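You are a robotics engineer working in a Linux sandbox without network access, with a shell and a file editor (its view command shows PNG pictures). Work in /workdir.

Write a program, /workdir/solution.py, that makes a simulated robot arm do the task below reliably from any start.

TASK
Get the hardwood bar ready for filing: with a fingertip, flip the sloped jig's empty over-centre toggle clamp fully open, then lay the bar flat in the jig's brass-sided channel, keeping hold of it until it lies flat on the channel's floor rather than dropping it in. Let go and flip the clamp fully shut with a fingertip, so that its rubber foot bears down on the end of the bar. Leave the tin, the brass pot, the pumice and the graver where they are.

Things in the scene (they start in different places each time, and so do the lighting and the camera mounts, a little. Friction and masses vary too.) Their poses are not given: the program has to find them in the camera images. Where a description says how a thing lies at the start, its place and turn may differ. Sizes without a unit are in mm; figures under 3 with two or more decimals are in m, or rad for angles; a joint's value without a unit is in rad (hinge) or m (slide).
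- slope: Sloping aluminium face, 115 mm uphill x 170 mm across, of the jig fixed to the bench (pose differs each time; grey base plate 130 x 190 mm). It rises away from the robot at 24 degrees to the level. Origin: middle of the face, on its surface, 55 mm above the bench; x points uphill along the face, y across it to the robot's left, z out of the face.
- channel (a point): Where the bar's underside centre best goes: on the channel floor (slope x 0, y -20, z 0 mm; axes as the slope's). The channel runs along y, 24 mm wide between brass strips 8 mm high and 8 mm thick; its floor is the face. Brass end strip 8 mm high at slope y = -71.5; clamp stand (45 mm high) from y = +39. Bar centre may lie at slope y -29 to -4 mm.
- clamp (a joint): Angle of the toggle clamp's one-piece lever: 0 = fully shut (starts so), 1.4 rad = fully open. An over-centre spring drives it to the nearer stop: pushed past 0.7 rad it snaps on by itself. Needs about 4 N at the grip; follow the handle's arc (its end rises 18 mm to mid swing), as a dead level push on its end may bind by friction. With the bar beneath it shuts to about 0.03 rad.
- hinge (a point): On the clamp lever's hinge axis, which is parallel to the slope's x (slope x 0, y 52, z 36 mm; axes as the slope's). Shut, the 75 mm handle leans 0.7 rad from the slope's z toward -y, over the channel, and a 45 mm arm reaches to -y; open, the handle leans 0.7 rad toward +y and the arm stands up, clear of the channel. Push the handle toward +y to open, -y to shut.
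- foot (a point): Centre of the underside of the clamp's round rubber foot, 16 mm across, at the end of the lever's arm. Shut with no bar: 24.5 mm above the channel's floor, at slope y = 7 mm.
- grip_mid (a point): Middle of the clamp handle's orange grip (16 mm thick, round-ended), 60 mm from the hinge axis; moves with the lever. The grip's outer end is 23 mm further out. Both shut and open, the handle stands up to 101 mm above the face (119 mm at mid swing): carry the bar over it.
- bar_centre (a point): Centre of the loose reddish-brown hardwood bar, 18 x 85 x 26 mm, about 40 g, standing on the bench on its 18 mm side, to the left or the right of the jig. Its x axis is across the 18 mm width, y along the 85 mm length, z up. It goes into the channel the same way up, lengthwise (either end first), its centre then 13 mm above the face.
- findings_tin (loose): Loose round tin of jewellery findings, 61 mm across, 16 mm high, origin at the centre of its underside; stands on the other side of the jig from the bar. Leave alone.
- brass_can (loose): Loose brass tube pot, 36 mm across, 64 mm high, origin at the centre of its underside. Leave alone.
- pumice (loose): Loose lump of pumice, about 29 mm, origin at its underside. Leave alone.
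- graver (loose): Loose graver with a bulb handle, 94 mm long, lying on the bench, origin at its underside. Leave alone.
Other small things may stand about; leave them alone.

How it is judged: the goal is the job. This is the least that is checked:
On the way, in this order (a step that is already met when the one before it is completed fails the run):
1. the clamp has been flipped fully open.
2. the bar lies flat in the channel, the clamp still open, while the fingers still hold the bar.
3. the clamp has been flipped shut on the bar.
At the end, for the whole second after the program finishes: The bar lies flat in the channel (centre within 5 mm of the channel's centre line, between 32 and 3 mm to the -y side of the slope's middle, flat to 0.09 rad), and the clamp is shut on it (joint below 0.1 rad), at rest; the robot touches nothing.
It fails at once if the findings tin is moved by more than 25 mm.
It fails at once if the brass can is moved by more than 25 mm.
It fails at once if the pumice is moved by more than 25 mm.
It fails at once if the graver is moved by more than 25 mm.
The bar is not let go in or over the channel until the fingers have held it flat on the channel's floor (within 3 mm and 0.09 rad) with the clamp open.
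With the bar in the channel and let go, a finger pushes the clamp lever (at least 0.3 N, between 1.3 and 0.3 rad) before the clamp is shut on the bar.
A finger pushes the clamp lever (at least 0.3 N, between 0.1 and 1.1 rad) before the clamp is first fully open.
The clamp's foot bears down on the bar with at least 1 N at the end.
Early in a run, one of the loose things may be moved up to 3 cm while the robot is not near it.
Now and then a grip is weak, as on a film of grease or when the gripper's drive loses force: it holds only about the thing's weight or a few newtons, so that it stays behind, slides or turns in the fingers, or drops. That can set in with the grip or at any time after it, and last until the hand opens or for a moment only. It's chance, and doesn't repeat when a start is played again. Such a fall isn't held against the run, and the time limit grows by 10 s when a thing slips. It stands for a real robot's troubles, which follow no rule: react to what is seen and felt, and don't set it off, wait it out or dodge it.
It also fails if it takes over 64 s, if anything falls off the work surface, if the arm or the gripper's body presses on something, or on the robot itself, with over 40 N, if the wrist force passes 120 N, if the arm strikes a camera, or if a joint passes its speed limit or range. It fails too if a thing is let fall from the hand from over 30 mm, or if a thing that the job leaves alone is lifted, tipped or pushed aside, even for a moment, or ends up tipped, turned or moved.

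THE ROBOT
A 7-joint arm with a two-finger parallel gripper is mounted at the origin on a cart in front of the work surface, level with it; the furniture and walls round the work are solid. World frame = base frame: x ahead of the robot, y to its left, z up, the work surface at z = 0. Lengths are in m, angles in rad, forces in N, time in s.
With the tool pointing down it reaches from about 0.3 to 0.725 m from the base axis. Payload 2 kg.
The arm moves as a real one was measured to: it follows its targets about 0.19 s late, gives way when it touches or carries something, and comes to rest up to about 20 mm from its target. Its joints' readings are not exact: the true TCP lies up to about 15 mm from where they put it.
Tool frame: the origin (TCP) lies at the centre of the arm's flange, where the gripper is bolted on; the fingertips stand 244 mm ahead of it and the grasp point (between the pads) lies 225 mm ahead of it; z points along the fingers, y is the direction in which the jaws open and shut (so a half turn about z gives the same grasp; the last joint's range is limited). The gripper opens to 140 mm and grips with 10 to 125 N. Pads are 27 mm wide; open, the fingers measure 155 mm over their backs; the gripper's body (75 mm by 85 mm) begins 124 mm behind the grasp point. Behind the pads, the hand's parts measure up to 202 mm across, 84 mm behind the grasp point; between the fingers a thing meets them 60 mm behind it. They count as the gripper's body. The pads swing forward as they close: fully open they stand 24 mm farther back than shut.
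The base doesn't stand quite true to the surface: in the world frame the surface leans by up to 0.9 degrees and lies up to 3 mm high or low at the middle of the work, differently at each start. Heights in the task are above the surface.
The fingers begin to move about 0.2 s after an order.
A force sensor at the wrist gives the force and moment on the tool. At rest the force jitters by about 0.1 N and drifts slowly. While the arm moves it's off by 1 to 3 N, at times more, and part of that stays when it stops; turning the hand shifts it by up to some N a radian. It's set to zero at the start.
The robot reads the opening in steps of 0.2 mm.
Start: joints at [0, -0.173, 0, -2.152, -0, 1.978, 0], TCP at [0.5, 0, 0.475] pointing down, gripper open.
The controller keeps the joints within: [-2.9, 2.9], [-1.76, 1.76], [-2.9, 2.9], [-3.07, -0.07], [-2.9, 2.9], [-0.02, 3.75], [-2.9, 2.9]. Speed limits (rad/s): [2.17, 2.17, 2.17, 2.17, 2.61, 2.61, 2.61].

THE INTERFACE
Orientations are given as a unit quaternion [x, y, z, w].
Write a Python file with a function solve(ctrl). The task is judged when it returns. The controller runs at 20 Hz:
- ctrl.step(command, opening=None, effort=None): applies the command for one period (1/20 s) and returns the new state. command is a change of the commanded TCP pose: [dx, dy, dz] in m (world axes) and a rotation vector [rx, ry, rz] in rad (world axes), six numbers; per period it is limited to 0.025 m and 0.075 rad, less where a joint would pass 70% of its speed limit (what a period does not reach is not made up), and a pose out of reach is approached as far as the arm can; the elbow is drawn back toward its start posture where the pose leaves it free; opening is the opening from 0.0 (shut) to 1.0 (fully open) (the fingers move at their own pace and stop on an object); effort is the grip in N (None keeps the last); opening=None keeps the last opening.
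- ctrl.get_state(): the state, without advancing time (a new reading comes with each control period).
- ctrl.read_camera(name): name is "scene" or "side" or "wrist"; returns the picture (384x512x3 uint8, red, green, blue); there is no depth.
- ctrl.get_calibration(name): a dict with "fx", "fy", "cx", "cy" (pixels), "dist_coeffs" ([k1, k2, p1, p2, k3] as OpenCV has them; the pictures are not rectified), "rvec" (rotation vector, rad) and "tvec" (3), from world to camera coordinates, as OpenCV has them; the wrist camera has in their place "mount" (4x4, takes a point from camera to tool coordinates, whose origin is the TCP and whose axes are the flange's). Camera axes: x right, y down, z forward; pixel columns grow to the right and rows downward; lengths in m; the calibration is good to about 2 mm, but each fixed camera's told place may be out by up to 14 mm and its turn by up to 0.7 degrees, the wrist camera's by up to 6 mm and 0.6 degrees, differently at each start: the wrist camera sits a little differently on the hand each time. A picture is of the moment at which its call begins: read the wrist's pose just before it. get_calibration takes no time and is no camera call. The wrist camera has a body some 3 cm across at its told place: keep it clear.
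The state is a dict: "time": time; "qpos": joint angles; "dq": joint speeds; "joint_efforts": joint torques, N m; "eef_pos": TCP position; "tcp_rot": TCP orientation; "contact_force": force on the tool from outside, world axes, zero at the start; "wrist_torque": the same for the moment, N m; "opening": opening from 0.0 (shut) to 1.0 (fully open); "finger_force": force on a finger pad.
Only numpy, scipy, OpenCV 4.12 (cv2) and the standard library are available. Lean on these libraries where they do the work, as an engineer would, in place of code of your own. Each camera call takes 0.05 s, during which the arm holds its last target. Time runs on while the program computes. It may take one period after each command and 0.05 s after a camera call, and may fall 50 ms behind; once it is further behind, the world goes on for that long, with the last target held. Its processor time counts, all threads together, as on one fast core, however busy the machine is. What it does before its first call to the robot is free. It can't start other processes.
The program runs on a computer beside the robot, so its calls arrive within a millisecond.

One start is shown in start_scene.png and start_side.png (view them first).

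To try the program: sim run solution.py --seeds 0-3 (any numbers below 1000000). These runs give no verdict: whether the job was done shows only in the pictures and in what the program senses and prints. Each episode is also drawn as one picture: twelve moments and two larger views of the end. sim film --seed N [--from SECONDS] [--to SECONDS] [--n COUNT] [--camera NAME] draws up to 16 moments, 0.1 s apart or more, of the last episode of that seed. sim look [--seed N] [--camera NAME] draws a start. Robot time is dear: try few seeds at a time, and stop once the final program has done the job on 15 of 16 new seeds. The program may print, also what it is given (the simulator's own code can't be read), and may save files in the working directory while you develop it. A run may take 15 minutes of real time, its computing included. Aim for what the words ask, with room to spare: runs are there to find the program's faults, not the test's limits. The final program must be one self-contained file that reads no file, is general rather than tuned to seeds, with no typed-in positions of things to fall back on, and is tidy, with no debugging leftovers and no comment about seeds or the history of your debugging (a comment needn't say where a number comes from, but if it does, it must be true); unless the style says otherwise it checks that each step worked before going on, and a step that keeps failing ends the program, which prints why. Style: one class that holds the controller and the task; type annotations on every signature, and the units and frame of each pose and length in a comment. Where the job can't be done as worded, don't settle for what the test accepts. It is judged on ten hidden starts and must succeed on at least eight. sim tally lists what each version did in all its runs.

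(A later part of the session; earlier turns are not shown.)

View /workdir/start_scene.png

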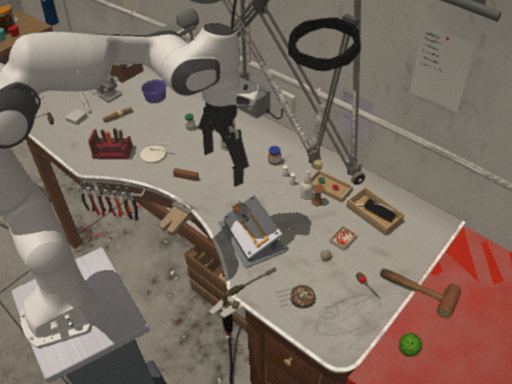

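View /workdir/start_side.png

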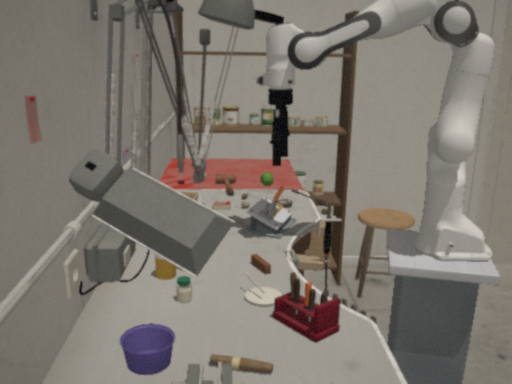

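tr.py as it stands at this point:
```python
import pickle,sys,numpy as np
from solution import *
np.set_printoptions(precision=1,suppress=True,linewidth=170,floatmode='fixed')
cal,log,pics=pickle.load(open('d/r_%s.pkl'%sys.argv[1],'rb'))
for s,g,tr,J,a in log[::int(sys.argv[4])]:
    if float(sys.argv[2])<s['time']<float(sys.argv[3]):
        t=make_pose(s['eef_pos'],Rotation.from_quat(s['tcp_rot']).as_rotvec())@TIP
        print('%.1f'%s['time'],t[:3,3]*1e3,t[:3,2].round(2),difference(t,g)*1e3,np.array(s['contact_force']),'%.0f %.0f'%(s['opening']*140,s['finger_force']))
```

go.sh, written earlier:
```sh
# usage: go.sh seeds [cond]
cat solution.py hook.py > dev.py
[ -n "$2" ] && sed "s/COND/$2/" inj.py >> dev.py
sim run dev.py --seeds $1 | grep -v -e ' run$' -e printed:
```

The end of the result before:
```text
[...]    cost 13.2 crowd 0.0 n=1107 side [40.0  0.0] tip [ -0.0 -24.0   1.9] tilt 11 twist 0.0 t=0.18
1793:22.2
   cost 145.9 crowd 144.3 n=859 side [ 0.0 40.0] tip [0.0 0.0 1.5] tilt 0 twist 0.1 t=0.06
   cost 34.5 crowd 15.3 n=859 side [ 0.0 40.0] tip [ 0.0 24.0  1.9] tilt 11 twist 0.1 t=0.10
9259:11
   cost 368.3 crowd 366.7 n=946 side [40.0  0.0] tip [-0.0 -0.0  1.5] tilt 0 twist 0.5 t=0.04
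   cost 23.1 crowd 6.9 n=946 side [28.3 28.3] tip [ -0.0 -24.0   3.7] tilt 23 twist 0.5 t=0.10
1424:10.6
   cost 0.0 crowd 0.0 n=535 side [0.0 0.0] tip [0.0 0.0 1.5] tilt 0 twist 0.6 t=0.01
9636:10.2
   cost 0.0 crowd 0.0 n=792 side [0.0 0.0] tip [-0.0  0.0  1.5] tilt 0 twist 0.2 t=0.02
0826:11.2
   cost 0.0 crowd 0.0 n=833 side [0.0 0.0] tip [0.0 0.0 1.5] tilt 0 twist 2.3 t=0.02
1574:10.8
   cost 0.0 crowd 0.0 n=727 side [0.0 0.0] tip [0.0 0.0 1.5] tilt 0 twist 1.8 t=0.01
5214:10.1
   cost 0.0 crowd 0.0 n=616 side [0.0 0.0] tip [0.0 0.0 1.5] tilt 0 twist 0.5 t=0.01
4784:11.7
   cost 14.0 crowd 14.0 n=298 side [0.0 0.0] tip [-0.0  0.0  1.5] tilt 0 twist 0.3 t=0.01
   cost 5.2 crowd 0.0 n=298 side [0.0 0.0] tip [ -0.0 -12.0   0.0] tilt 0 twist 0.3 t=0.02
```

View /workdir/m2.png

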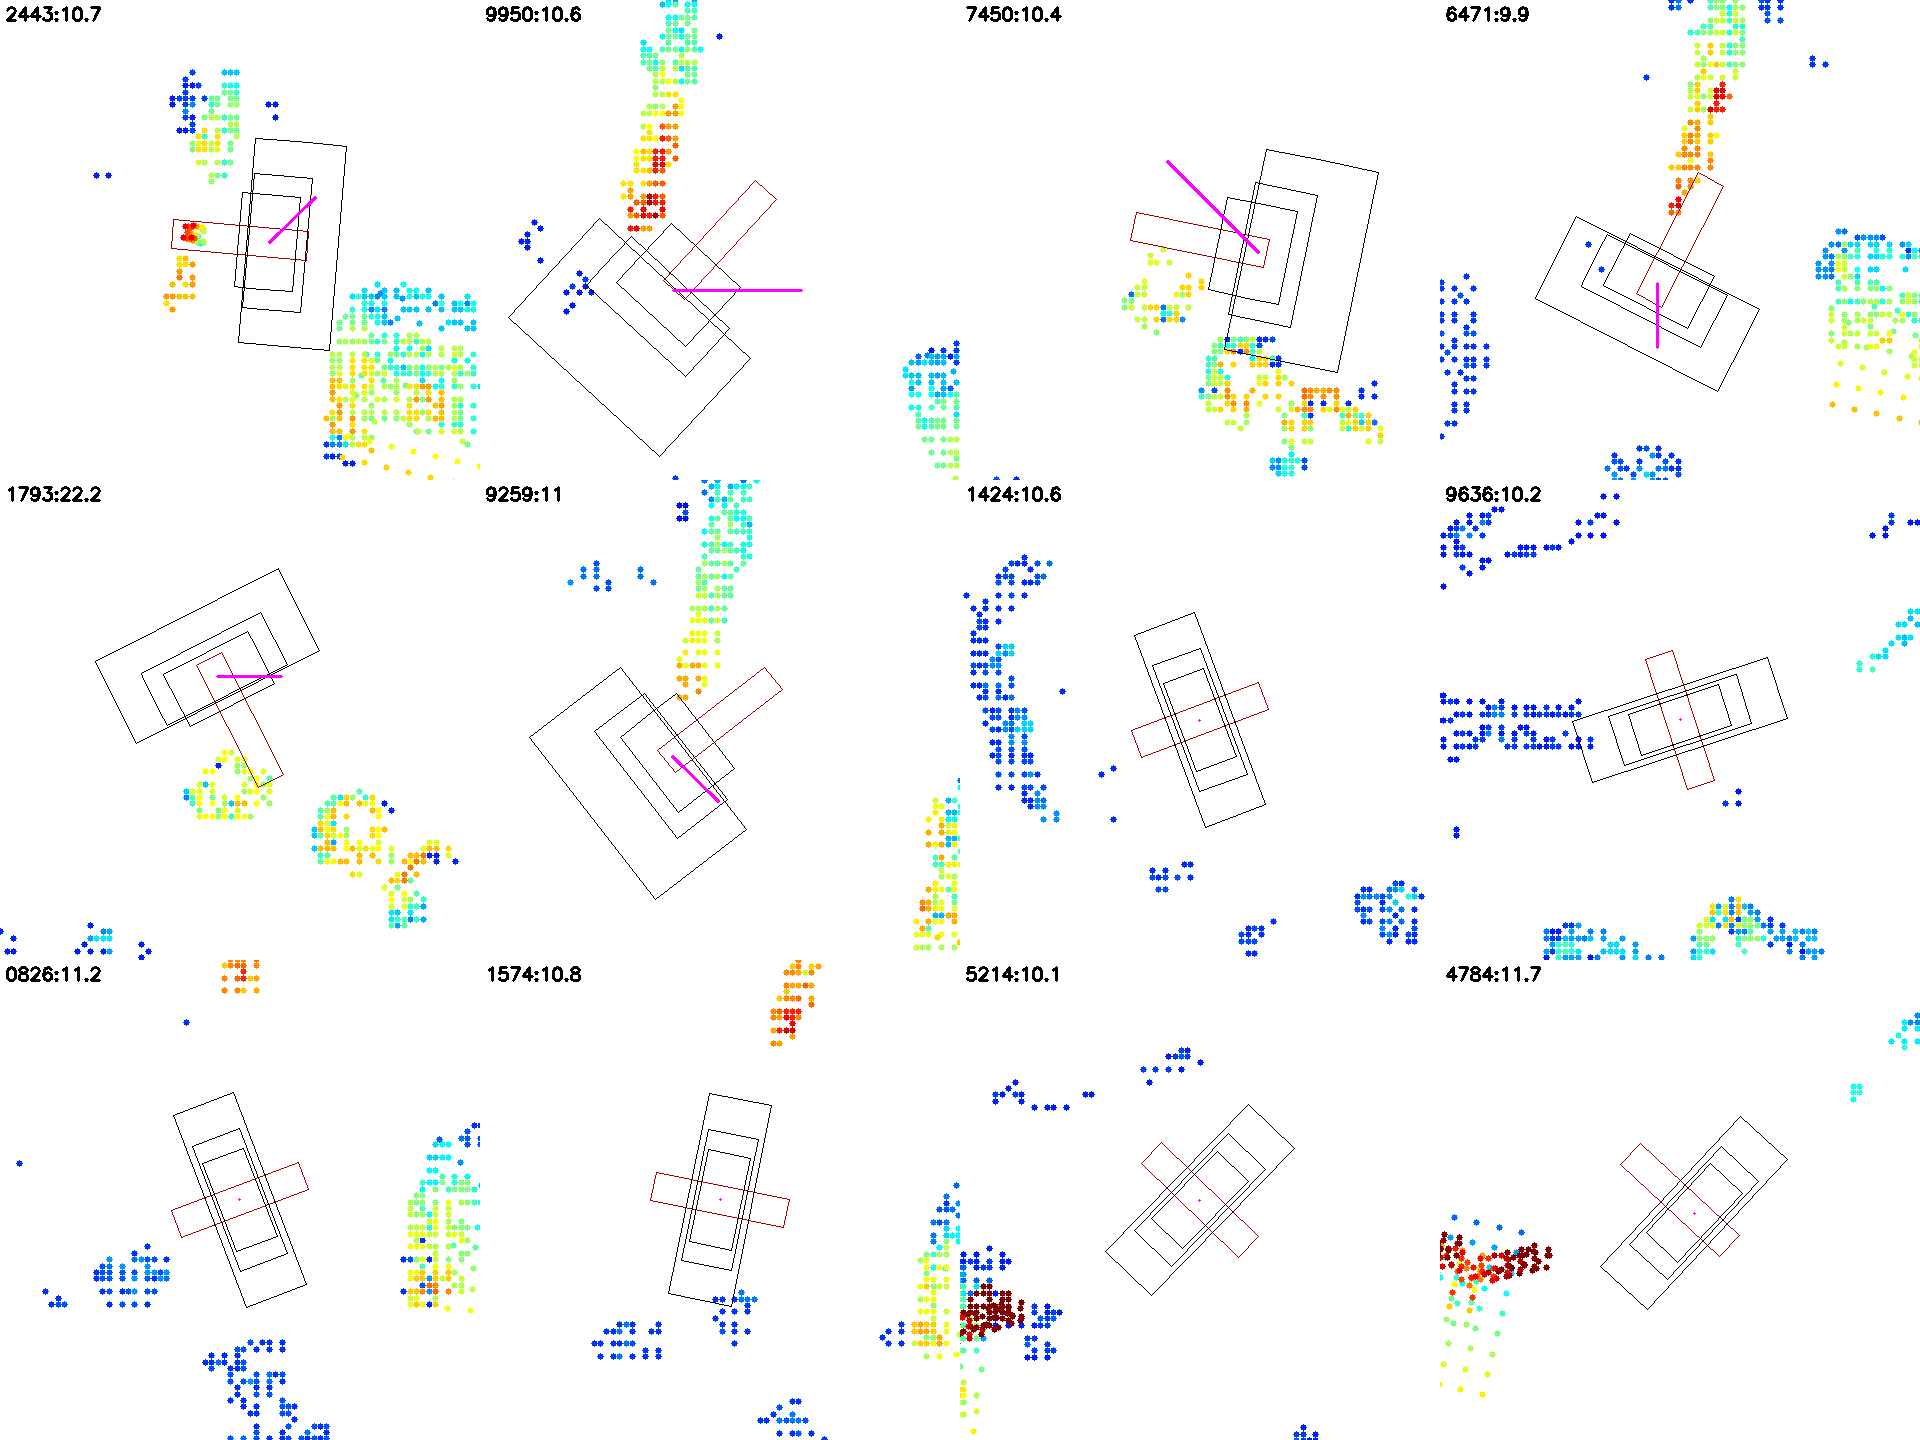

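```bash
cd /workdir && sh go.sh 21,44; sim tally | tail -2; python3 tr.py 7450 17 24 4; awk 'length>100{n++} length>104{print FILENAME": "FNR": "length} END{print n}' solution.py; python3 -m pyflakes solution.py 2>&1 | head
```

```text
seed 21: ran (43.87 s, 0.92 s of it while the program computed)
  peaks (forces smoothed over 0.04 s; joint_speed as a share of its limit): {'wrist_N': 13.8, 'joint_speed': 0.46}
    The bar is clamped in the channel.
    saved 7450 ['6.8 lever 1.45', '10.6 plan cost 729.0 crowd 727.4 n=898 legs 4 tip in bar [0.0 0.0 1.5] tilt 0 twist 0.9', '10.6 plan cost 64.0 crowd 50.8 n=898 legs 4 tip in bar [  0.0 -24.0   1.9] tilt 11 twist 0.9', '31.6 lowered [ 0.8 -1.6 -0.6  3.3 -0.6  1.5]', '32.4 lowered [ 0.7 -2.5 -0.3  9.8 -5.2  0.1]', '42.5 lever -0.0']
seed 44: ran (43.54 s, 0.84 s of it while the program computed)
  peaks (forces smoothed over 0.04 s; joint_speed as a share of its limit): {'wrist_N': 12.8, 'joint_speed': 0.45}
    The bar is clamped in the channel.
    saved 9950 ['6.8 lever 1.45', '9.9 plan cost 184.8 crowd 184.8 n=925 legs 3 tip in bar [-0.0  0.0  1.5] tilt 0 twist 0.4', '9.9 plan cost 38.9 crowd 18.1 n=925 legs 4 tip in bar [  0.0 -24.0   5.3] tilt 34 twist 0.3', '26.7 jig 0.003 None', '26.7 jig 0.009 None', '28.5 jig 0.003 None', '31.2 lowered [ 0.7  0.1  0.4  0.3 -2.5 -2.6]', '32.1 lowered [ 1.5 -0.5  1.5  2.0 -6.7 -2.7]', '36.4 jig 0.003 None', '42.1 lever -0.0']
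seed 21 drawn, picture: /workdir/pics/film_44_21.png
seed 44 drawn, picture: /workdir/pics/film_44_44.png
version 20, dev.py: 2 runs, on seeds 21,44; peak wrist force 14 N, highest fall 0 mm, largest shift of a thing to be left alone 0 mm
The program as it stands hasn't run.
17.0 [623.5 329.0  54.2] [-0.0 -0.2 -1.0] [ 3.3  0.2  1.0 -2.3 -5.4 -0.2] [-0.5  0.6  0.3] 36 0
17.2 [624.0 328.4  54.4] [-0.0 -0.2 -1.0] [ 4.3  0.2  4.5 -2.9 -6.0 -2.4] [-0.7  0.4  0.4] 36 0
17.4 [623.5 328.1  53.0] [-0.0 -0.2 -1.0] [ 4.4  0.7  7.6 -3.9 -4.2 -3.8] [-0.6  0.4  0.0] 36 0
17.6 [622.8 327.6  48.9] [-0.0 -0.2 -1.0] [ 4.3  1.2  8.4 -5.9 -0.8 -4.3] [-0.3  0.2  0.3] 36 0
17.8 [622.3 327.2  42.4] [-0.0 -0.2 -1.0] [ 4.5  1.7  6.8 -5.6 -0.1 -3.5] [-0.8  0.3  0.2] 36 0
18.0 [620.7 326.1  35.4] [-0.0 -0.2 -1.0] [ 3.5  1.4  4.2 -5.5  1.4 -2.4] [0.3 0.0 0.3] 36 0
18.2 [619.1 324.8  29.2] [-0.0 -0.2 -1.0] [ 2.3  0.7  1.4 -5.5  2.9 -1.0] [-0.5  0.1  0.3] 36 0
18.4 [618.0 323.9  24.7] [-0.0 -0.2 -1.0] [ 1.5  0.2 -1.2 -5.2  3.4  0.3] [-0.7 -0.0  0.1] 36 0
18.6 [617.7 323.6  22.3] [-0.0 -0.2 -1.0] [ 1.3 -0.1 -3.3 -4.7  3.0  1.5] [-0.5 -0.0  0.3] 36 0
18.8 [618.0 323.6  21.9] [-0.0 -0.2 -1.0] [ 1.5 -0.1 -3.7 -4.1  2.2  1.8] [-0.0  0.0  0.4] 36 0
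19.0 [618.4 323.8  22.0] [-0.0 -0.2 -1.0] [ 2.0  0.2 -3.6 -3.3  0.9  1.9] [-0.1 -0.0  0.2] 36 0
19.2 [618.9 324.1  22.0] [-0.0 -0.2 -1.0] [ 2.4  0.5 -3.6 -2.5 -0.3  2.1] [-0.2  0.1  0.1] 36 0
19.4 [619.1 324.3  22.3] [-0.0 -0.2 -1.0] [ 2.6  0.6 -3.3 -2.0 -1.0  2.2] [-0.1  0.2  0.1] 36 0
19.6 [618.6 323.9  23.8] [-0.0 -0.2 -1.0] [ 2.1  0.3 -1.8 -1.6 -1.3  2.0] [-0.1 -0.3  0.0] 36 0
19.8 [617.7 323.4  25.6] [-0.0 -0.2 -1.0] [ 1.2 -0.2 -0.0 -1.4 -1.2  1.8] [0.1 0.0 0.1] 36 0
20.0 [616.9 322.9  26.3] [-0.0 -0.2 -1.0] [ 0.5 -0.7  0.7 -1.5 -0.8  1.7] [-0.2 -0.2  0.2] 36 0
20.2 [617.0 323.1  27.9] [-0.0 -0.2 -1.0] [ 0.6 -0.5  2.3 -0.1 -2.1  1.6] [-0.3  0.1  0.0] 15 42
20.5 [615.6 323.4  26.9] [-0.0 -0.2 -1.0] [-1.1 -0.6 -0.2  1.7  1.0  0.4] [-0.3 -0.5 -0.9] 15 42
20.7 [614.8 329.6  32.8] [-0.0 -0.2 -1.0] [-2.6  4.6  0.0 21.4  1.3 -6.8] [ 0.1  0.0 -1.0] 15 42
20.9 [616.5 331.6  39.9] [-0.0 -0.2 -1.0] [-2.0  5.2 -0.6 28.3 -5.0 -5.0] [-0.5 -0.1 -0.2] 15 42
21.1 [615.4 330.7  44.9] [-0.0 -0.2 -1.0] [-4.1  2.9 -3.4 25.5 -1.8 -3.4] [-0.2  0.3 -0.5] 15 42
21.3 [615.3 330.8  51.3] [-0.0 -0.2 -1.0] [-4.9  1.9 -2.7 22.1  1.8 -2.7] [-0.1 -0.2 -0.3] 15 42
21.5 [615.3 331.4  57.0] [-0.0 -0.2 -1.0] [-4.4  2.2  1.5 19.6  4.2 -2.9] [-0.7  0.4 -0.6] 15 42
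21.7 [615.5 332.0  58.3] [-0.0 -0.2 -1.0] [10.0  2.7  2.8 17.2  2.3 -1.6] [-0.5  0.0 -0.1] 15 42
21.9 [607.6 334.7  55.5] [-0.1 -0.2 -1.0] [20.9  5.5  0.1  9.5  6.2 -1.6] [ 0.2  0.5 -0.7] 15 42
22.1 [592.3 336.6  53.1] [-0.1 -0.2 -1.0] [11.8  7.4 -2.6  1.1  7.6 -0.7] [-0.2  0.5 -0.6] 15 42
22.3 [580.9 330.8  55.6] [-0.1 -0.2 -1.0] [  0.4   1.6  -5.8 -11.9  17.4   0.8] [-0.9 -0.0 -1.0] 15 42
22.5 [578.1 323.7  61.3] [-0.1 -0.2 -1.0] [ -2.4  -5.5 -11.9 -18.7  26.3  -0.6] [ 0.4 -0.3 -1.2] 15 42
22.7 [578.5 323.1  73.3] [-0.0 -0.2 -1.0] [ -1.9  -6.1 -16.3 -16.0  27.7  -0.9] [-0.1 -0.3 -0.7] 15 42
22.9 [580.0 325.9  90.4] [-0.0 -0.2 -1.0] [ -0.5  -3.3 -18.7  -9.8  23.1   0.4] [-0.1  0.3 -0.5] 15 42
23.1 [582.1 328.8 109.9] [ 0.0 -0.2 -1.0] [  1.6  -0.4 -20.0  -2.2  15.9   2.1] [-0.4  0.3 -0.6] 15 42
23.3 [584.0 330.8 130.2] [ 0.0 -0.2 -1.0] [  3.6   1.5 -20.3   4.4   8.9   3.4] [-0.6  0.7 -0.3] 15 42
23.5 [583.6 330.7 150.9] [ 0.1 -0.2 -1.0] [  3.1   1.5 -18.5   5.2  26.1   3.1] [ 0.4  0.2 -0.3] 15 42
23.7 [584.2 331.8 171.1] [ 0.1 -0.2 -1.0] [  3.8   2.6 -13.7   6.2   5.1   4.9] [-1.5  0.4 -0.7] 15 42
23.9 [581.0 334.1 188.5] [ 0.1 -0.2 -1.0] [ 0.5  4.9 -6.7 14.1 -4.4  7.9] [-0.7  0.7 -0.3] 15 42
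solution.py: 831: 107
solution.py: 1024: 105
solution.py: 1146: 106
26
```

```bash
cd /workdir && awk 'length>100{print FNR": "$0}' solution.py; sed -n '/^def find_bars/,/^class BarClamper/p' solution.py
```

```bash
cd /workdir && sed -n '/def measure_bar/,$p' solution.py
```

```text
148:     """6x7: the tip's shift (m) and turn (rad), world axes, per rad of each joint at its angle (rad)."""
424:     """Pixels round the orange grip grown by margin (m), for a slope pose (world) and lever angle."""
497:             edges = sight_edges(view, image, seen, *outline(view, seen, BAR_SIZE), reach, least_drop)
531:         grids.append(np.array([[step, 0, corner[0]], [0, step, corner[1]], [0, 0, height], [0, 0, 1]]))
532:         warped = [cv2.warpPerspective(detail, view.matrix @ grids[-1], (size, size), borderValue=unseen,
609:     room = np.min([box_distance(local + [0, 0, back], np.array(half)) for back, *half in hand], axis=0)
645:     for penalty, last_leg, sidestep, near, tip in sorted(options, key=lambda option: sum(option[:2])):
691:         return make_pose(self.state["eef_pos"], Rotation.from_quat(self.state["tcp_rot"]).as_rotvec())
729:         self.sent = displaced(self.sent, self.trim - trim)  # the excess is motion the arm never made
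733:         command /= max(1.0, np.linalg.norm(command[:3]) / 0.024, np.linalg.norm(command[3:]) / 0.072)
742:         """Go on to the next tip pose (world) of a path, leading each joint the way it is to turn."""
831:         """Follow a route of tip poses (world) but for its last leg, the slower the higher its cost (m)."""
913:         """Push the handle over centre with the back of a fingertip, toward the stop at end (rad)."""
961:         """Tip pose (world) at a thing's pose (world), jaws along its x, with least wrist turning."""
964:             return abs(yaws[1] - yaws[0]) + 1.5 * abs(yaws[2] - yaws[1]) + 20 * (wrist_twist(tip) > 2.4)
983:             found = [entry for bridge in (1, 15) for entry in find_bars(views[0], self.rests(), bridge)]
1000:             fits = [refine_bar(views, flat, (0.015, 0.015, 0.015, 0.2, 0.2, 0.2)) for _, flat in fits]
1013:         points = np.r_[seen, self.bumps, self.home_obstacles, transform(self.slope, open_jig_points())]
1024:         yield from (bar for score, bar in sorted(found, key=lambda entry: -entry[0])[:1] if score > 0.55)
1118:         """Set the held bar down where it first stood; its pose (world) and the tip's (bar frame)."""
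1146:         return min(np.max(self.obstacles[near, 2], initial=bar[2, 3] + 0.03) + 0.03, self.travel_height())
1149:         """Cost (m) and two routes to stand up the bar, on its side at a pose (world), if there is room.
1158:             place, clutter, height = raised(self.home, 0.002), self.home_obstacles, self.travel_height()
1163:                     @ make_pose((0, 0, 0.004 - pad_setback(BAR_SIZE[1])), (0, 0, spin)) @ JAWS_ALONG_Y)
1182:     def stand_up(self, bar: Array, cost: float, out: Sequence[Array], back: Sequence[Array]) -> Array:
1183:         """Roll the bar at a pose (world) upright by the routes from plan_roll; its new pose (world)."""
def find_bars(view: View, rests: Sequence[Rest], bridge: int = 1) -> list[tuple[float, Array]]:
    """Rough poses (world) of whatever looks like the bar, with their overlaps, the best first.

    Pieces less than bridge (pixels) apart count as one, as when a rod crosses in front of it.
    """
    focal_length = np.linalg.norm(np.cross(view.matrix[0, :3], view.matrix[2, :3]))  # pixels
    mask = cv2.morphologyEx(wood_mask(view), cv2.MORPH_CLOSE, np.ones((bridge, bridge)))
    _, labels, stats, centres = cv2.connectedComponentsWithStats(mask)
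    found = []
    for label, rest in product(np.flatnonzero(stats[1:, cv2.CC_STAT_AREA] > 40) + 1, rests):
        spot = cast(view, centres[label], rest.plane)
        local = transform(np.linalg.inv(rest.plane), spot)
        area = stats[label, cv2.CC_STAT_AREA] * np.sum((spot - view.eye) ** 2) / focal_length ** 2
        if np.all(abs(local[:2]) < rest.extent) and 0.0005 < area < 0.0045:  # m^2
            blob = (labels == label).astype(np.uint8)
            bars = [rest.plane @ make_pose(local, (0, 0, yaw)) @ make_pose(turn=(0, rest.roll, 0))
                    for yaw in np.radians(np.arange(0, 180, 7.5))]
            found.append(max(((overlap(view, blob, bar), bar) for bar in bars),
                             key=lambda entry: entry[0]))
    return sorted(found, key=lambda entry: -entry[0])


def refine_bar(views: Sequence[View], bar: Array, spread: Sequence[float]) -> tuple[float, Array]:
    """Fit the bar's outline; returns its mean overlap in the views, and its pose (world).

    spread: how far the given pose (world) may be out, along (m) and about (rad) the axes of the
    bar rolled top up.
    """
    if top_up(bar)[1]:
        spread = np.take(spread, (2, 1, 0, 5, 4, 3))
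    woods = [woodiness(view) for view in views]
    tints = [view.rgb[..., 0] - view.rgb[..., 1] for view in views]
    seen = bar
    for images, reach, least_drop, noise in ((woods, 12, 0.2, 2.0), (woods, 5, 0.2, 1.0),
                                             (woods, 2, 0.2, 0.7), (tints, 1, 2, 0.7)):
        sightings = []
        for view, image in zip(views, images):
            edges = sight_edges(view, image, seen, *outline(view, seen, BAR_SIZE), reach, least_drop)
            at_end = abs(edges.points[:, 1:2]) > 0.499 * BAR_SIZE[1]
            # The ends tell the bar's distance far better than its width does.
            sightings.append(edges._replace(normals=edges.normals * np.where(at_end, 1.0, 0.35)))
        seen = fit_pose(bar, spread, seen, sightings, noise)
    return float(np.mean([overlap(view, wood_mask(view), seen) for view in views])), seen


# ---------------------------------------------------------------- keeping clear of the clutter

def find_edges(views: Sequence[View], bar: Array, bench: float) -> Array:
    """Points (m, world) on the edges of things round the bar's pose and the bench's height (world).

    Level planes are swept through three wrist views. An edge lies at the height where two views
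    clearly agree on it and the third does not show bare bench.
    """
    size, unseen, centre = 256, 10.0, np.r_[bar[:2, 3], bench]
    round_bar = transform(bar, box_corners(BAR_SIZE + 0.008))
    details = []
    for view in views:
        grey = cv2.log(view.rgb.mean(axis=2) + 15)
        wood = woodiness(view) * paint(np.zeros_like(grey), project(view, round_bar))
        grey += wood * (cv2.blur(grey, (61, 61)) - grey)  # fade the bar, to see what is over it
        detail = cv2.GaussianBlur(grey, (0, 0), 1.0) - cv2.GaussianBlur(grey, (0, 0), 3.0)
        black_hand = view.blocked * (view.rgb.max(axis=2) < 40)
        hidden = cv2.dilate(black_hand, np.ones((11, 11)), borderValue=1.0)
        details.append(np.where(hidden > 0, np.float32(unseen), detail))
    eye = np.mean([view.eye for view in views], axis=0)
    heights = centre[2] + np.arange(-0.02, 0.165, 0.005)
    grids, layers = [], []  # grids: from a layer's pixels to world (m), along rays from the eye
    for height in heights:
        share = (eye[2] - height) / (eye[2] - centre[2])
        step = 0.0014 * share
        corner = eye + share * (centre - eye) - [step * size / 2, step * size / 2, 0]
        grids.append(np.array([[step, 0, corner[0]], [0, step, corner[1]], [0, 0, height], [0, 0, 1]]))
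        warped = [cv2.warpPerspective(detail, view.matrix @ grids[-1], (size, size), borderValue=unseen,
                                      flags=cv2.INTER_LINEAR | cv2.WARP_INVERSE_MAP)
                  for view, detail in zip(views, details)]
        images = warped + [warped[k - 1] - warped[k - 2] for k in range(3)]
        layers.append([cv2.blur(abs(image), (5, 5))[::2, ::2] for image in images])
    energies, mismatches = np.split(np.swapaxes(layers, 0, 1), 2)
    points = []
    for third in range(3):
        energy = np.maximum(energies[third - 1], energies[third - 2])
        costs = np.where((energy > 0.015) & (energy < 0.3), mismatches[third] / (energy + 0.005), 2)
        best, least = costs.argmin(axis=0), costs.min(axis=0)
        rival = np.where(abs(heights[:, None, None] - heights[best]) > 0.022, costs, 2).min(axis=0)
        witness = np.take_along_axis(energies[third], best[None], axis=0)[0]
        rows, columns = np.nonzero((least < 0.4) & (least < 0.55 * rival) & (witness > 0.012))
        pixels = np.c_[2 * columns, 2 * rows, np.ones(len(rows))]
        points.append(np.einsum("nij,nj->ni", np.array(grids)[best[rows, columns], :3], pixels))
    points = np.concatenate(points)
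    on_bar = sum(Delaunay(project(view, round_bar)).find_simplex(project(view, points)) >= 0
                 for view in views)
    apart = box_distance(transform(np.linalg.inv(bar), points), BAR_SIZE / 2) > 0.014
    points = np.unique(np.round(points[apart & (on_bar < 2)] / 0.004), axis=0) * 0.004
    for least_neighbours in (14, 7):  # stray matches have few
        neighbours = KDTree(points).query_ball_point(points, 0.012, return_length=True)
        points = points[neighbours >= least_neighbours]
    return points


def complete_obstacles(edges: Array, view: View, bar: Array, bench: float) -> Array:
    """Points (m, world) on the edges of things, with more where those things must be too.

    Low things are taken as solid down to the bench's height (m, world). Whatever hides part of the
    bar at its pose (world) is taken to be as high as the edges next to it.
    """
    low = edges[edges[:, 2] < bench + 0.075]
    columns = [np.minimum(low, [np.inf, np.inf, bench + height]) for height in (0.025, 0.045)]
    shape = paint(np.zeros_like(view.blocked), project(view, transform(bar, box_corners(BAR_SIZE))))
    hidden = cv2.erode(shape, np.ones((7, 7))) * (1 - view.blocked) * (1 - wood_mask(view))
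    rays = np.reshape([cast(view, pixel, make_pose((0, 0, bench + height)))
                       for pixel in np.argwhere(hidden)[::4, ::-1]
                       for height in np.arange(0.045, 0.13, 0.01)], (-1, 3))
    beside = KDTree(edges[edges[:, 2] > bench + 0.045]).query(rays)[0] < 0.035
    return np.concatenate([edges, *columns, rays[beside]])


def open_jig_points() -> Array:
    """Points (m, slope frame) over the jig's face, its clamp's stand and its open lever."""
    face = np.mgrid[-0.0575:0.0575:9j, -0.085:0.085:13j, 0:1].reshape(3, -1).T
    stand = np.mgrid[-0.015:0.015:3j, 0.039:0.065:3j, 0.005:0.045:3j].reshape(3, -1).T
    handle = [handle_point(LEVER_OPEN, radius) for radius in np.linspace(0.015, HANDLE_LENGTH, 6)]
    arm_and_foot = [(0, 0.048, 0.06), (0, 0.044, 0.08), (0, 0.038, 0.079)]
    lever = np.r_[handle, arm_and_foot][:, None] + GRIP_RADIUS * SPHERE[::2]
    return np.r_[face, stand, lever.reshape(-1, 3)]


def box_distance(points: Array, half_size: Array) -> Array:
    """Distance (m) of points (m, box frame) from a box centred on its frame; negative inside."""
    beyond = abs(points) - half_size
    return np.linalg.norm(np.maximum(beyond, 0), axis=-1) + np.minimum(beyond.max(axis=-1), 0)


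def crowding(route: Sequence[Array], bar: Array, gap: float, obstacles: Array) -> float:
    """Cost (m) that grows as the hand and the bar fall short of their due room on a route.

    The route's tip poses (world) share one orientation; at the last, the bar is at its pose
    (world). gap is the jaws' opening (m), and the obstacles are points (m, world).
    """
    ends = np.array([pose[:3, 3] - route[-1][:3, 3] for pose in route])
    shifts = np.concatenate([np.linspace(a, b, int(np.linalg.norm(b - a) / 0.025) + 2)
                             for a, b in zip(ends, ends[1:])])
    points = obstacles - shifts[:, None]
    margins = np.interp(obstacles[:, 2] - bar[2, 3], (0.02, 0.06), (0.008, 0.028))
    hand = ((0.025, 0.0135, gap / 2 + PAD_THICKNESS, 0.025),  # m, tip frame: how far back a
            (0.058, 0.016, gap / 2 + 0.02, 0.013),            # part's centre is, and its half size
            (0.086, 0.02, gap / 2 + 0.033, 0.015),
            (0.126, 0.02, 0.064 + 0.26 * gap, 0.025),
            (0.2, 0.04, 0.045, 0.06))
    local = transform(np.linalg.inv(route[-1]), points)
    room = np.min([box_distance(local + [0, 0, back], np.array(half)) for back, *half in hand], axis=0)
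    lifted = transform(np.linalg.inv(bar), points[shifts[:, 2] > 0.015])
    bar_room = box_distance(lifted, BAR_SIZE / 2) + 0.01  # it may pass closer than the hand
    shortfalls = [np.maximum(margins - gaps, 0) for gaps in (room, bar_room)]
    return sum(np.max(short + 0.06 * (short / margins) ** 3, initial=0.0) for short in shortfalls)


def off_centre_grips() -> Iterator[tuple[float, Array]]:
    """Penalties (m) and tip poses (bar frame) that hold the bar across, toward either end."""
    stances = [*product((0.012, 0.024), (0.0, 0.2, 0.4, 0.6)), (0.031, 0.0), (0.031, 0.2)]  # m, rad
    for spin, (along, lean) in product((0, np.pi), stances):
        rise = 0.7 * PAD_WIDTH / 2 * np.sin(lean)  # m: for the pads' low corner
        tip = make_pose(turn=(0, 0, spin)) @ make_pose((0, along, rise), (-lean, 0, 0))
        penalty = 0.004 + 8 * along ** 2 + 0.015 * lean
        yield penalty, tip @ JAWS_ALONG_X
        if lean < 0.3 and along < 0.03:  # the camera may then be on the outer side too
            yield penalty + 0.006, tip @ make_pose(turn=(0, 0, np.pi)) @ JAWS_ALONG_X


def plan_route(grips: Sequence[tuple[float, Array]], bar: Array, gap: float, obstacles: Array,
               height: float) -> tuple[float, list[Array]]:
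    """The best way down from a height (m, world) to one of the grips, and its cost (m).

    A grip is a penalty (m) and a tip pose (world); the other arguments are as for crowding. The
    route's tip poses (world) lead down, sideways in under any overhang, and along the fingers.
    """
    sidesteps = [np.zeros(3)] + [length * np.array([np.cos(angle), np.sin(angle), 0])
                                 for length in (0.04, 0.08) for angle in np.arange(8) * np.pi / 4]
    options = []
    for penalty, tip in grips:
        if wrist_twist(tip) < 2.65:
            near = tip @ make_pose((0, 0, -0.034))
            last_leg = crowding([near, tip], bar, gap, obstacles)  # no route to it costs less
            options += [(penalty + 0.04 * np.linalg.norm(sidestep), last_leg, sidestep, near, tip)
                        for sidestep in sidesteps]
    best_cost, best = np.inf, []
    for penalty, last_leg, sidestep, near, tip in sorted(options, key=lambda option: sum(option[:2])):
        if penalty + last_leg >= best_cost:
            break
        aside = make_pose(sidestep) @ near
        high = raised(aside, max(height - aside[2, 3], 0.0))
        route = [high, aside, near, tip] if sidestep.any() else [high, near, tip]
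        reach = np.hypot(*(high @ np.linalg.inv(TIP))[:2, 3])  # m, of the flange
        too_far = reach - 0.72 + 0.06 * np.linalg.norm(tip[:2, 2])
        too_near = 0.34 + 0.12 * tip[:2, 2] @ tip[:2, 3] / np.linalg.norm(tip[:2, 3]) - reach
        cost = penalty + max(0.3 * too_far, too_near, 0.0) + crowding(route, bar, gap, obstacles)
        if cost < best_cost:
            best_cost, best = cost, route
    return best_cost, best


# ---------------------------------------------------------------- the task

class BarClamper:
```

```text
    def measure_bar(self, rough: Array) -> Optional[Array]:
        """Pose (world) of the bar near a rough pose (world), or None; maps the clutter round it."""
        for _ in range(2):
            views = [self.look_down_on(rough)]
            found = [entry for bridge in (1, 15) for entry in find_bars(views[0], self.rests(), bridge)]
            merits = [score - np.linalg.norm(bar[:2, 3] - rough[:2, 3]) for score, bar in found]
            if max(merits, default=0.0) < 0.45:
                return None
            best = found[np.argmax(merits)][1]
            offset, rough = np.linalg.norm(best[:2, 3] - rough[:2, 3]), best
            if offset < 0.06:
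                break
        start, inward = self.goal, -np.sign(self.goal[1, 3])
        for step in ((-0.045, 0.025 * inward, 0), (0, 0.05 * inward, 0)):  # m, world axes
            self.move(make_pose(step) @ start)
            self.settle(0.015)
            views.append(self.look_for_wood())
        fits = [refine_bar(views, bar, (0.012, 0.012, 0.008, 0.002, 0.002, 0.2))
                for _, bar in found if np.linalg.norm(bar[:2, 3] - rough[:2, 3]) < 0.03]
        score, bar = max(fits, key=lambda fit: fit[0])
        if self.home is not None:  # after a fall it may lie propped up at any tilt
            fits = [refine_bar(views, flat, (0.015, 0.015, 0.015, 0.2, 0.2, 0.2)) for _, flat in fits]
            propped = max(fits, key=lambda fit: fit[0])
            if propped[0] > score + 0.035:
                score, bar = propped
        if score < 0.6:
            return None
        self.map_clutter(views, bar)
        return bar

    def map_clutter(self, views: Sequence[View], bar: Array) -> None:
        """Note all that stands in the hand's way round the bar at a pose (world)."""
        bench = self.slope[2, 3] - SLOPE_HEIGHT
        seen = complete_obstacles(find_edges(views, bar, bench), views[0], bar, bench)
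        points = np.r_[seen, self.bumps, self.home_obstacles, transform(self.slope, open_jig_points())]
        points = points[transform(np.linalg.inv(top_up(bar)[0]), points)[:, 2] > 0.004]
        self.obstacles = points[np.unique(np.round(points / 0.007), axis=0, return_index=True)[1]]

    def leads(self) -> Iterator[Array]:
        """Rough poses (world) over which to look for the bar, the likeliest first."""
        hint, views, self.hint, self.start_views = self.hint, self.start_views, None, []
        if hint is not None:
            yield hint
        found = [entry for view in views or [self.look("scene")]
                 for entry in find_bars(view, self.rests())]
        yield from (bar for score, bar in sorted(found, key=lambda entry: -entry[0])[:1] if score > 0.55)
        if self.home is not None:
            yield from (self.slope @ make_pose((-0.06, 0, 0), (0, 0, np.pi / 2)), self.home)
        for side in (1, -1):  # of the jig
            yield make_pose(self.slope[:3, 3] + [-0.06, side * 0.28, 0], (0, 0, np.pi / 2))

    def find_bar(self) -> Array:
        """Pose (world) of the bar, with the hand left above it."""
        self.withdraw()
        for lead in self.leads():
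            bar = self.measure_bar(lead)
            if bar is not None:
                return bar
        raise RuntimeError("the bar is not in sight")

    # ------------------------------------------------------------ handling the bar

    def close_on(self, bar: Array, width: float) -> None:
        """Grip the bar, which is at a pose (world) and width (m) across between the jaws."""
        self.set_jaws(0.0)
        if abs(self.gap() - width) > 0.0055 or self.state["finger_force"] < 1.0:
            self.set_jaws(width + 0.026)
            self.hint = bar
            raise RuntimeError("the fingers got no proper grip on the bar")
        self.held = np.linalg.inv(self.tip()) @ bar

    def let_go(self, room: float = 0.026) -> None:
        """Open the jaws by room (m), and draw the fingers slowly off the bar."""
        self.hint, self.held = self.tip() @ self.held, None
        self.set_jaws(self.gap() + room)
        self.move(self.goal @ make_pose((0, 0, -0.024)), 0.03)

    def pick_up(self, bar: Array, height: float) -> None:
        """Come down from a height (m, world), grip the bar at a pose (world) across, and lift it.

        The grip is upright and central if there is room, else nearer one end and leaning away.
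        """
        top, on_side = top_up(bar)
        width = BAR_SIZE[2 if on_side else 0]
        grips = [(0.0, self.grasp_pose(top) @ make_pose((0, 0, -GRIP_RISE)))]
        self.wanted_gap = width + 0.026
        cost, route = plan_route(grips, bar, self.wanted_gap, self.obstacles, height)
        if cost > 0.004:
            self.wanted_gap = width + 0.018
            grips += [(penalty, top @ grip) for penalty, grip in off_centre_grips()]
            cost, route = plan_route(grips, bar, self.wanted_gap, self.obstacles, height)
            cost += 0.012  # for the narrow opening
        self.approach(route, cost)
        self.grasp(bar, np.linalg.inv(bar) @ route[-1])

    def grasp(self, bar: Array, grip: Array) -> None:
        """From just above the bar at a pose (world), take it at a tip pose (bar frame) and lift."""
        on_side = top_up(bar)[1]
        bar = self.measure_closely(bar)
        self.descend(bar @ grip, 0.035 * self.pace)
        self.settle(0.002)
        self.close_on(bar, BAR_SIZE[2 if on_side else 0])
        # The pads have centred the bar and squared it, all but its pitch about the jaws' axis.
        offset = difference(self.held @ grip, np.eye(4)) * [1, 0, 1, 0, 1, 0]
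        self.held = make_pose(offset[:3], offset[3:]) @ np.linalg.inv(grip)
        if not on_side:
            _, seen = refine_bar([self.look_for_wood()], self.tip() @ self.held,
                                 (0.001, 0.003, 0.0005, 0.005, 0.003, 0.008))
            self.held = np.linalg.inv(self.tip()) @ seen
        self.withdraw()

    def measure_closely(self, bar: Array) -> Array:
        """Pose (world) of the bar just beyond the fingers, given a nearly right one (world)."""
        spread = (0.006, 0.006, 0.002, 0.002, 0.002, 0.05)
        score, bar = refine_bar([self.look_for_wood()], bar, spread)
        if score < 0.6:
            raise RuntimeError("the bar does not show between the fingers")
        return bar

    def check_hold(self, view: View) -> None:
        """Check in a wrist view that the bar has not slid or turned in the fingers."""
        bar = self.tip() @ self.held
        score, seen = refine_bar([view], bar, (0.001, 0.005, 0.004, 0.1, 0.005, 0.01))
        points, normals = outline(view, seen, BAR_SIZE)
        pixels = project(view, transform(seen, points))
        visible = read(view.blocked, pixels[None], 1.0)[0] == 0
        shift = abs(misfit(bar, [Sighting(view, points, pixels, normals)]))[visible]  # pixels
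        if score < 0.65 or np.sum(shift > 3.0) > 3:
            raise RuntimeError("the bar has shifted in the fingers")

    def press_flat(self, target: Array) -> None:
        """Lower the bar into the channel, toward a tip pose (world), and press it flat."""
        self.trail.append((self.goal, 0.15))
        self.lower(target, self.slope[:3, 2], 3.5, STRIP_HEIGHT + 0.003)
        trim = self.trim
        self.lower(target, self.slope[:3, 2], 9.0)
        self.trim = trim  # eases the pressure again

    def put_back(self) -> tuple[Array, Array]:
        """Set the held bar down where it first stood; its pose (world) and the tip's (bar frame)."""
        top, on_side = top_up(self.tip() @ self.held)
        grip = np.linalg.inv(top) @ self.tip()  # tip pose, in the frame of the bar rolled top up
        place = raised(top_up(self.home)[0], on_side * (BAR_SIZE[0] - BAR_SIZE[2]) / 2)
        grips = [(0.001 * abs(heading(tip)[5] - heading(self.goal)[5]), tip)
                 for tip in (place @ make_pose(turn=(0, 0, spin)) @ grip for spin in (0, np.pi))]
        cost, route = plan_route(grips, place, self.gap() + 0.026, self.home_obstacles,
                                 self.travel_height())
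        self.approach(route, cost)
        self.trail.append((self.goal, 0.06))
        self.lower(route[-1], -route[-1][:3, 2], 4.0)
        self.let_go()
        return route[-1] @ np.linalg.inv(grip), grip

    def regrip(self) -> None:
        """Set the held bar down so that it settles, and end with it gripped the right way up."""
        upright = self.gap() < BAR_SIZE[0] + 0.002
        bar, grip = self.put_back()
        if upright:
            self.move(*self.trail.pop())
            self.settle(0.004)
            self.grasp(bar, grip)
        else:
            self.fetch_upright()

    def clear_height(self, bar: Array) -> float:
        """Height (m, world) at which the hand can turn over the clutter round a pose (world)."""
        near = np.linalg.norm(self.obstacles[:, :2] - bar[:2, 3], axis=1) < 0.16
        return min(np.max(self.obstacles[near, 2], initial=bar[2, 3] + 0.03) + 0.03, self.travel_height())

    def plan_roll(self, bar: Array) -> Optional[tuple[float, list[Array], list[Array]]]:
        """Cost (m) and two routes to stand up the bar, on its side at a pose (world), if there is room.

        It is gripped by its ends with the hand leaning one way, and set down leaning the other,
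        where it lies or, if that is not on the bench, where it first stood.
        """
        top, lean, gap = top_up(bar)[0], np.radians(39.0), BAR_SIZE[1] + 0.026
        if top[2, 2] > 0.995:
            place, clutter, height = raised(top, 0.006), self.obstacles, self.clear_height(bar)
        else:
            place, clutter, height = raised(self.home, 0.002), self.home_obstacles, self.travel_height()

        def end_grip(side: int, spin: float) -> Array:
            """Tip pose, in the frame of the bar rolled top up, that holds it by its ends."""
            return (make_pose(turn=(0, side * lean, 0))
                    @ make_pose((0, 0, 0.004 - pad_setback(BAR_SIZE[1])), (0, 0, spin)) @ JAWS_ALONG_Y)

        best = 0.05, [], []
        for side, spin in product((-1, 1), (0, np.pi)):
            take = top @ end_grip(side, spin)
            turning = abs(heading(take)[5] - heading(self.goal)[5])
            out_cost, out = plan_route([(0.002 * turning, take)], bar, gap, self.obstacles, height)
            if out_cost >= best[0]:
                continue
            leaves = []
            for yaw in np.radians(np.arange(-180, 180, 45)):
                leave = place @ make_pose(turn=(0, 0, yaw)) @ end_grip(-side, spin)
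                turning = abs(heading(leave)[5] - heading(take)[5])
                leaves.append((0.006 * abs(np.sin(yaw)) + 0.002 * turning, leave))
            back_cost, back = plan_route(leaves, place, gap, clutter, height)
            if out_cost + back_cost < best[0]:
                best = out_cost + back_cost, out, back
        return best if best[1] else None

    def stand_up(self, bar: Array, cost: float, out: Sequence[Array], back: Sequence[Array]) -> Array:
        """Roll the bar at a pose (world) upright by the routes from plan_roll; its new pose (world)."""
        self.wanted_gap = BAR_SIZE[1] + 0.026
        self.approach(out, cost / 2)
        seen = self.measure_closely(bar)
        self.descend(make_pose(seen[:3, 3] - bar[:3, 3]) @ out[-1], 0.04)
        self.settle(0.003)
        self.close_on(seen, BAR_SIZE[1])
        self.withdraw()
        self.approach(back, cost / 2)
        self.descend(back[-1] @ make_pose((0, 0, -0.016)), 0.04)
        self.lower(back[-1], -back[-1][:3, 2], 3.0)
        self.let_go()
        self.withdraw()
        return raised(levelled(self.hint), -0.002)

    def fetch_upright(self) -> None:
        """End with the bar gripped the right way up, standing it up first if it has fallen."""
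        for _ in range(3):
            self.hint = bar = self.find_bar()
            if self.home is None:
                self.home, self.home_obstacles = bar, self.obstacles
            top, on_side = top_up(bar)
            if top[2, 2] < 0.65:
                raise RuntimeError("the bar lies too steeply to be gripped")
            if not on_side:
                self.pick_up(bar, self.travel_height())
                return
            plan = self.plan_roll(bar)
            if plan is not None:
                bar = self.stand_up(bar, *plan)
                if top[2, 2] > 0.995:
                    self.pick_up(bar, self.clear_height(bar))
                    return
            elif np.linalg.norm(bar[:2, 3] - self.home[:2, 3]) > 0.02:
                self.pick_up(bar, self.travel_height())
                self.put_back()
            else:
                raise RuntimeError("there is no room to stand the bar up")
        raise RuntimeError("the bar will not stand up")

    def seat_pose(self, height: float = 0.0) -> Array:
        """Tip pose (world) that holds the bar height (m) above its seat in the channel.

        The wrist camera goes away from the clamp, unless the hand is off centre: then that does.
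        """
        grip = top_up(self.tip() @ self.held)[0]
        grip = np.linalg.inv(grip) @ self.tip()  # tip pose, bar frame
        off_centre = (grip @ np.linalg.inv(TIP))[1, 3]
        end_for_end = off_centre > 0 if abs(off_centre) > 0.008 else grip[1, 0] < 0
        return self.slope @ make_pose(BAR_SEAT + [0, 0, height], (0, 0, np.pi * end_for_end)) @ grip

    def inspect_hold(self) -> None:
        """Measure the jig again, and check the bar in the fingers."""
        view = self.look_for_wood()
        self.track_jig(view)
        self.check_hold(view)

    def check_seated(self) -> None:
        """Check, from above the jig, that the released bar lies in the channel."""
        score, bar = refine_bar([self.look_for_wood()], self.slope @ make_pose(BAR_SEAT),
                                (0.004, 0.006, 0.002, 0.02, 0.02, 0.05))
        error = difference(np.linalg.inv(self.slope) @ bar, make_pose(BAR_SEAT))
        if score < 0.65 or abs(error[0]) > 0.0045 or abs(error[1]) > 0.011 or abs(error[5]) > 0.09:
            raise RuntimeError("the bar does not lie in the channel")

    def load_bar(self) -> None:
        """Fetch the bar, hold it flat on the channel's floor, and let go."""
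        if self.held is None:
            self.fetch_upright()
        else:
            self.regrip()
        self.check_hold(self.look_for_wood())
        self.travel(self.seat_pose(OVER_HANDLE - BAR_SEAT[2]))
        self.settle(0.008)
        self.inspect_hold()
        self.descend(self.seat_pose(0.032), 0.09)
        self.settle(0.003)
        self.inspect_hold()
        self.press_flat(self.seat_pose())
        self.track_jig(self.look_for_wood())
        error = transform(np.linalg.inv(self.slope) @ self.tip(), self.held[:3, 3]) - BAR_SEAT
        if error[2] > 0.004 or abs(error[0]) > 0.008:
            raise RuntimeError("the bar has not reached the channel's floor")
        self.let_go(0.04)
        self.withdraw()
        self.wanted_gap = 0.0
        self.track_jig(self.view_jig(0.09))
        self.check_seated()

    # ------------------------------------------------------------ the sequence

    def attempt(self, name: str, step: Callable[[], None], tries: int) -> bool:
        """Run a step until it works, at most tries times, printing why each try failed."""
        for _ in range(tries):
            try:
                step()
                return True
            except RuntimeError as reason:
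                print(f"{self.state['time']:.1f} s, {name}: {reason}")
        print(f"Giving up: could not {name}.")
        return False

    def run(self) -> None:
        """Do the job, stopping at a step that keeps failing."""
        steps = (("calibrate the wrist camera", self.calibrate_camera, 3),
                 ("find the jig", self.spot_jig, 1),
                 ("measure the jig", self.survey_jig, 3),
                 ("open the clamp", lambda: self.flip_clamp(LEVER_OPEN), 3),
                 ("lay the bar in the channel", self.load_bar, 5),
                 ("shut the clamp", lambda: self.flip_clamp(LEVER_SHUT), 3),
                 ("confirm the result", self.check_seated, 2))
        if all(self.attempt(*step) for step in steps):
            print("The bar is clamped in the channel.")


def solve(ctrl: Any) -> None:
    """Entry point."""
    BarClamper(ctrl).run()
```

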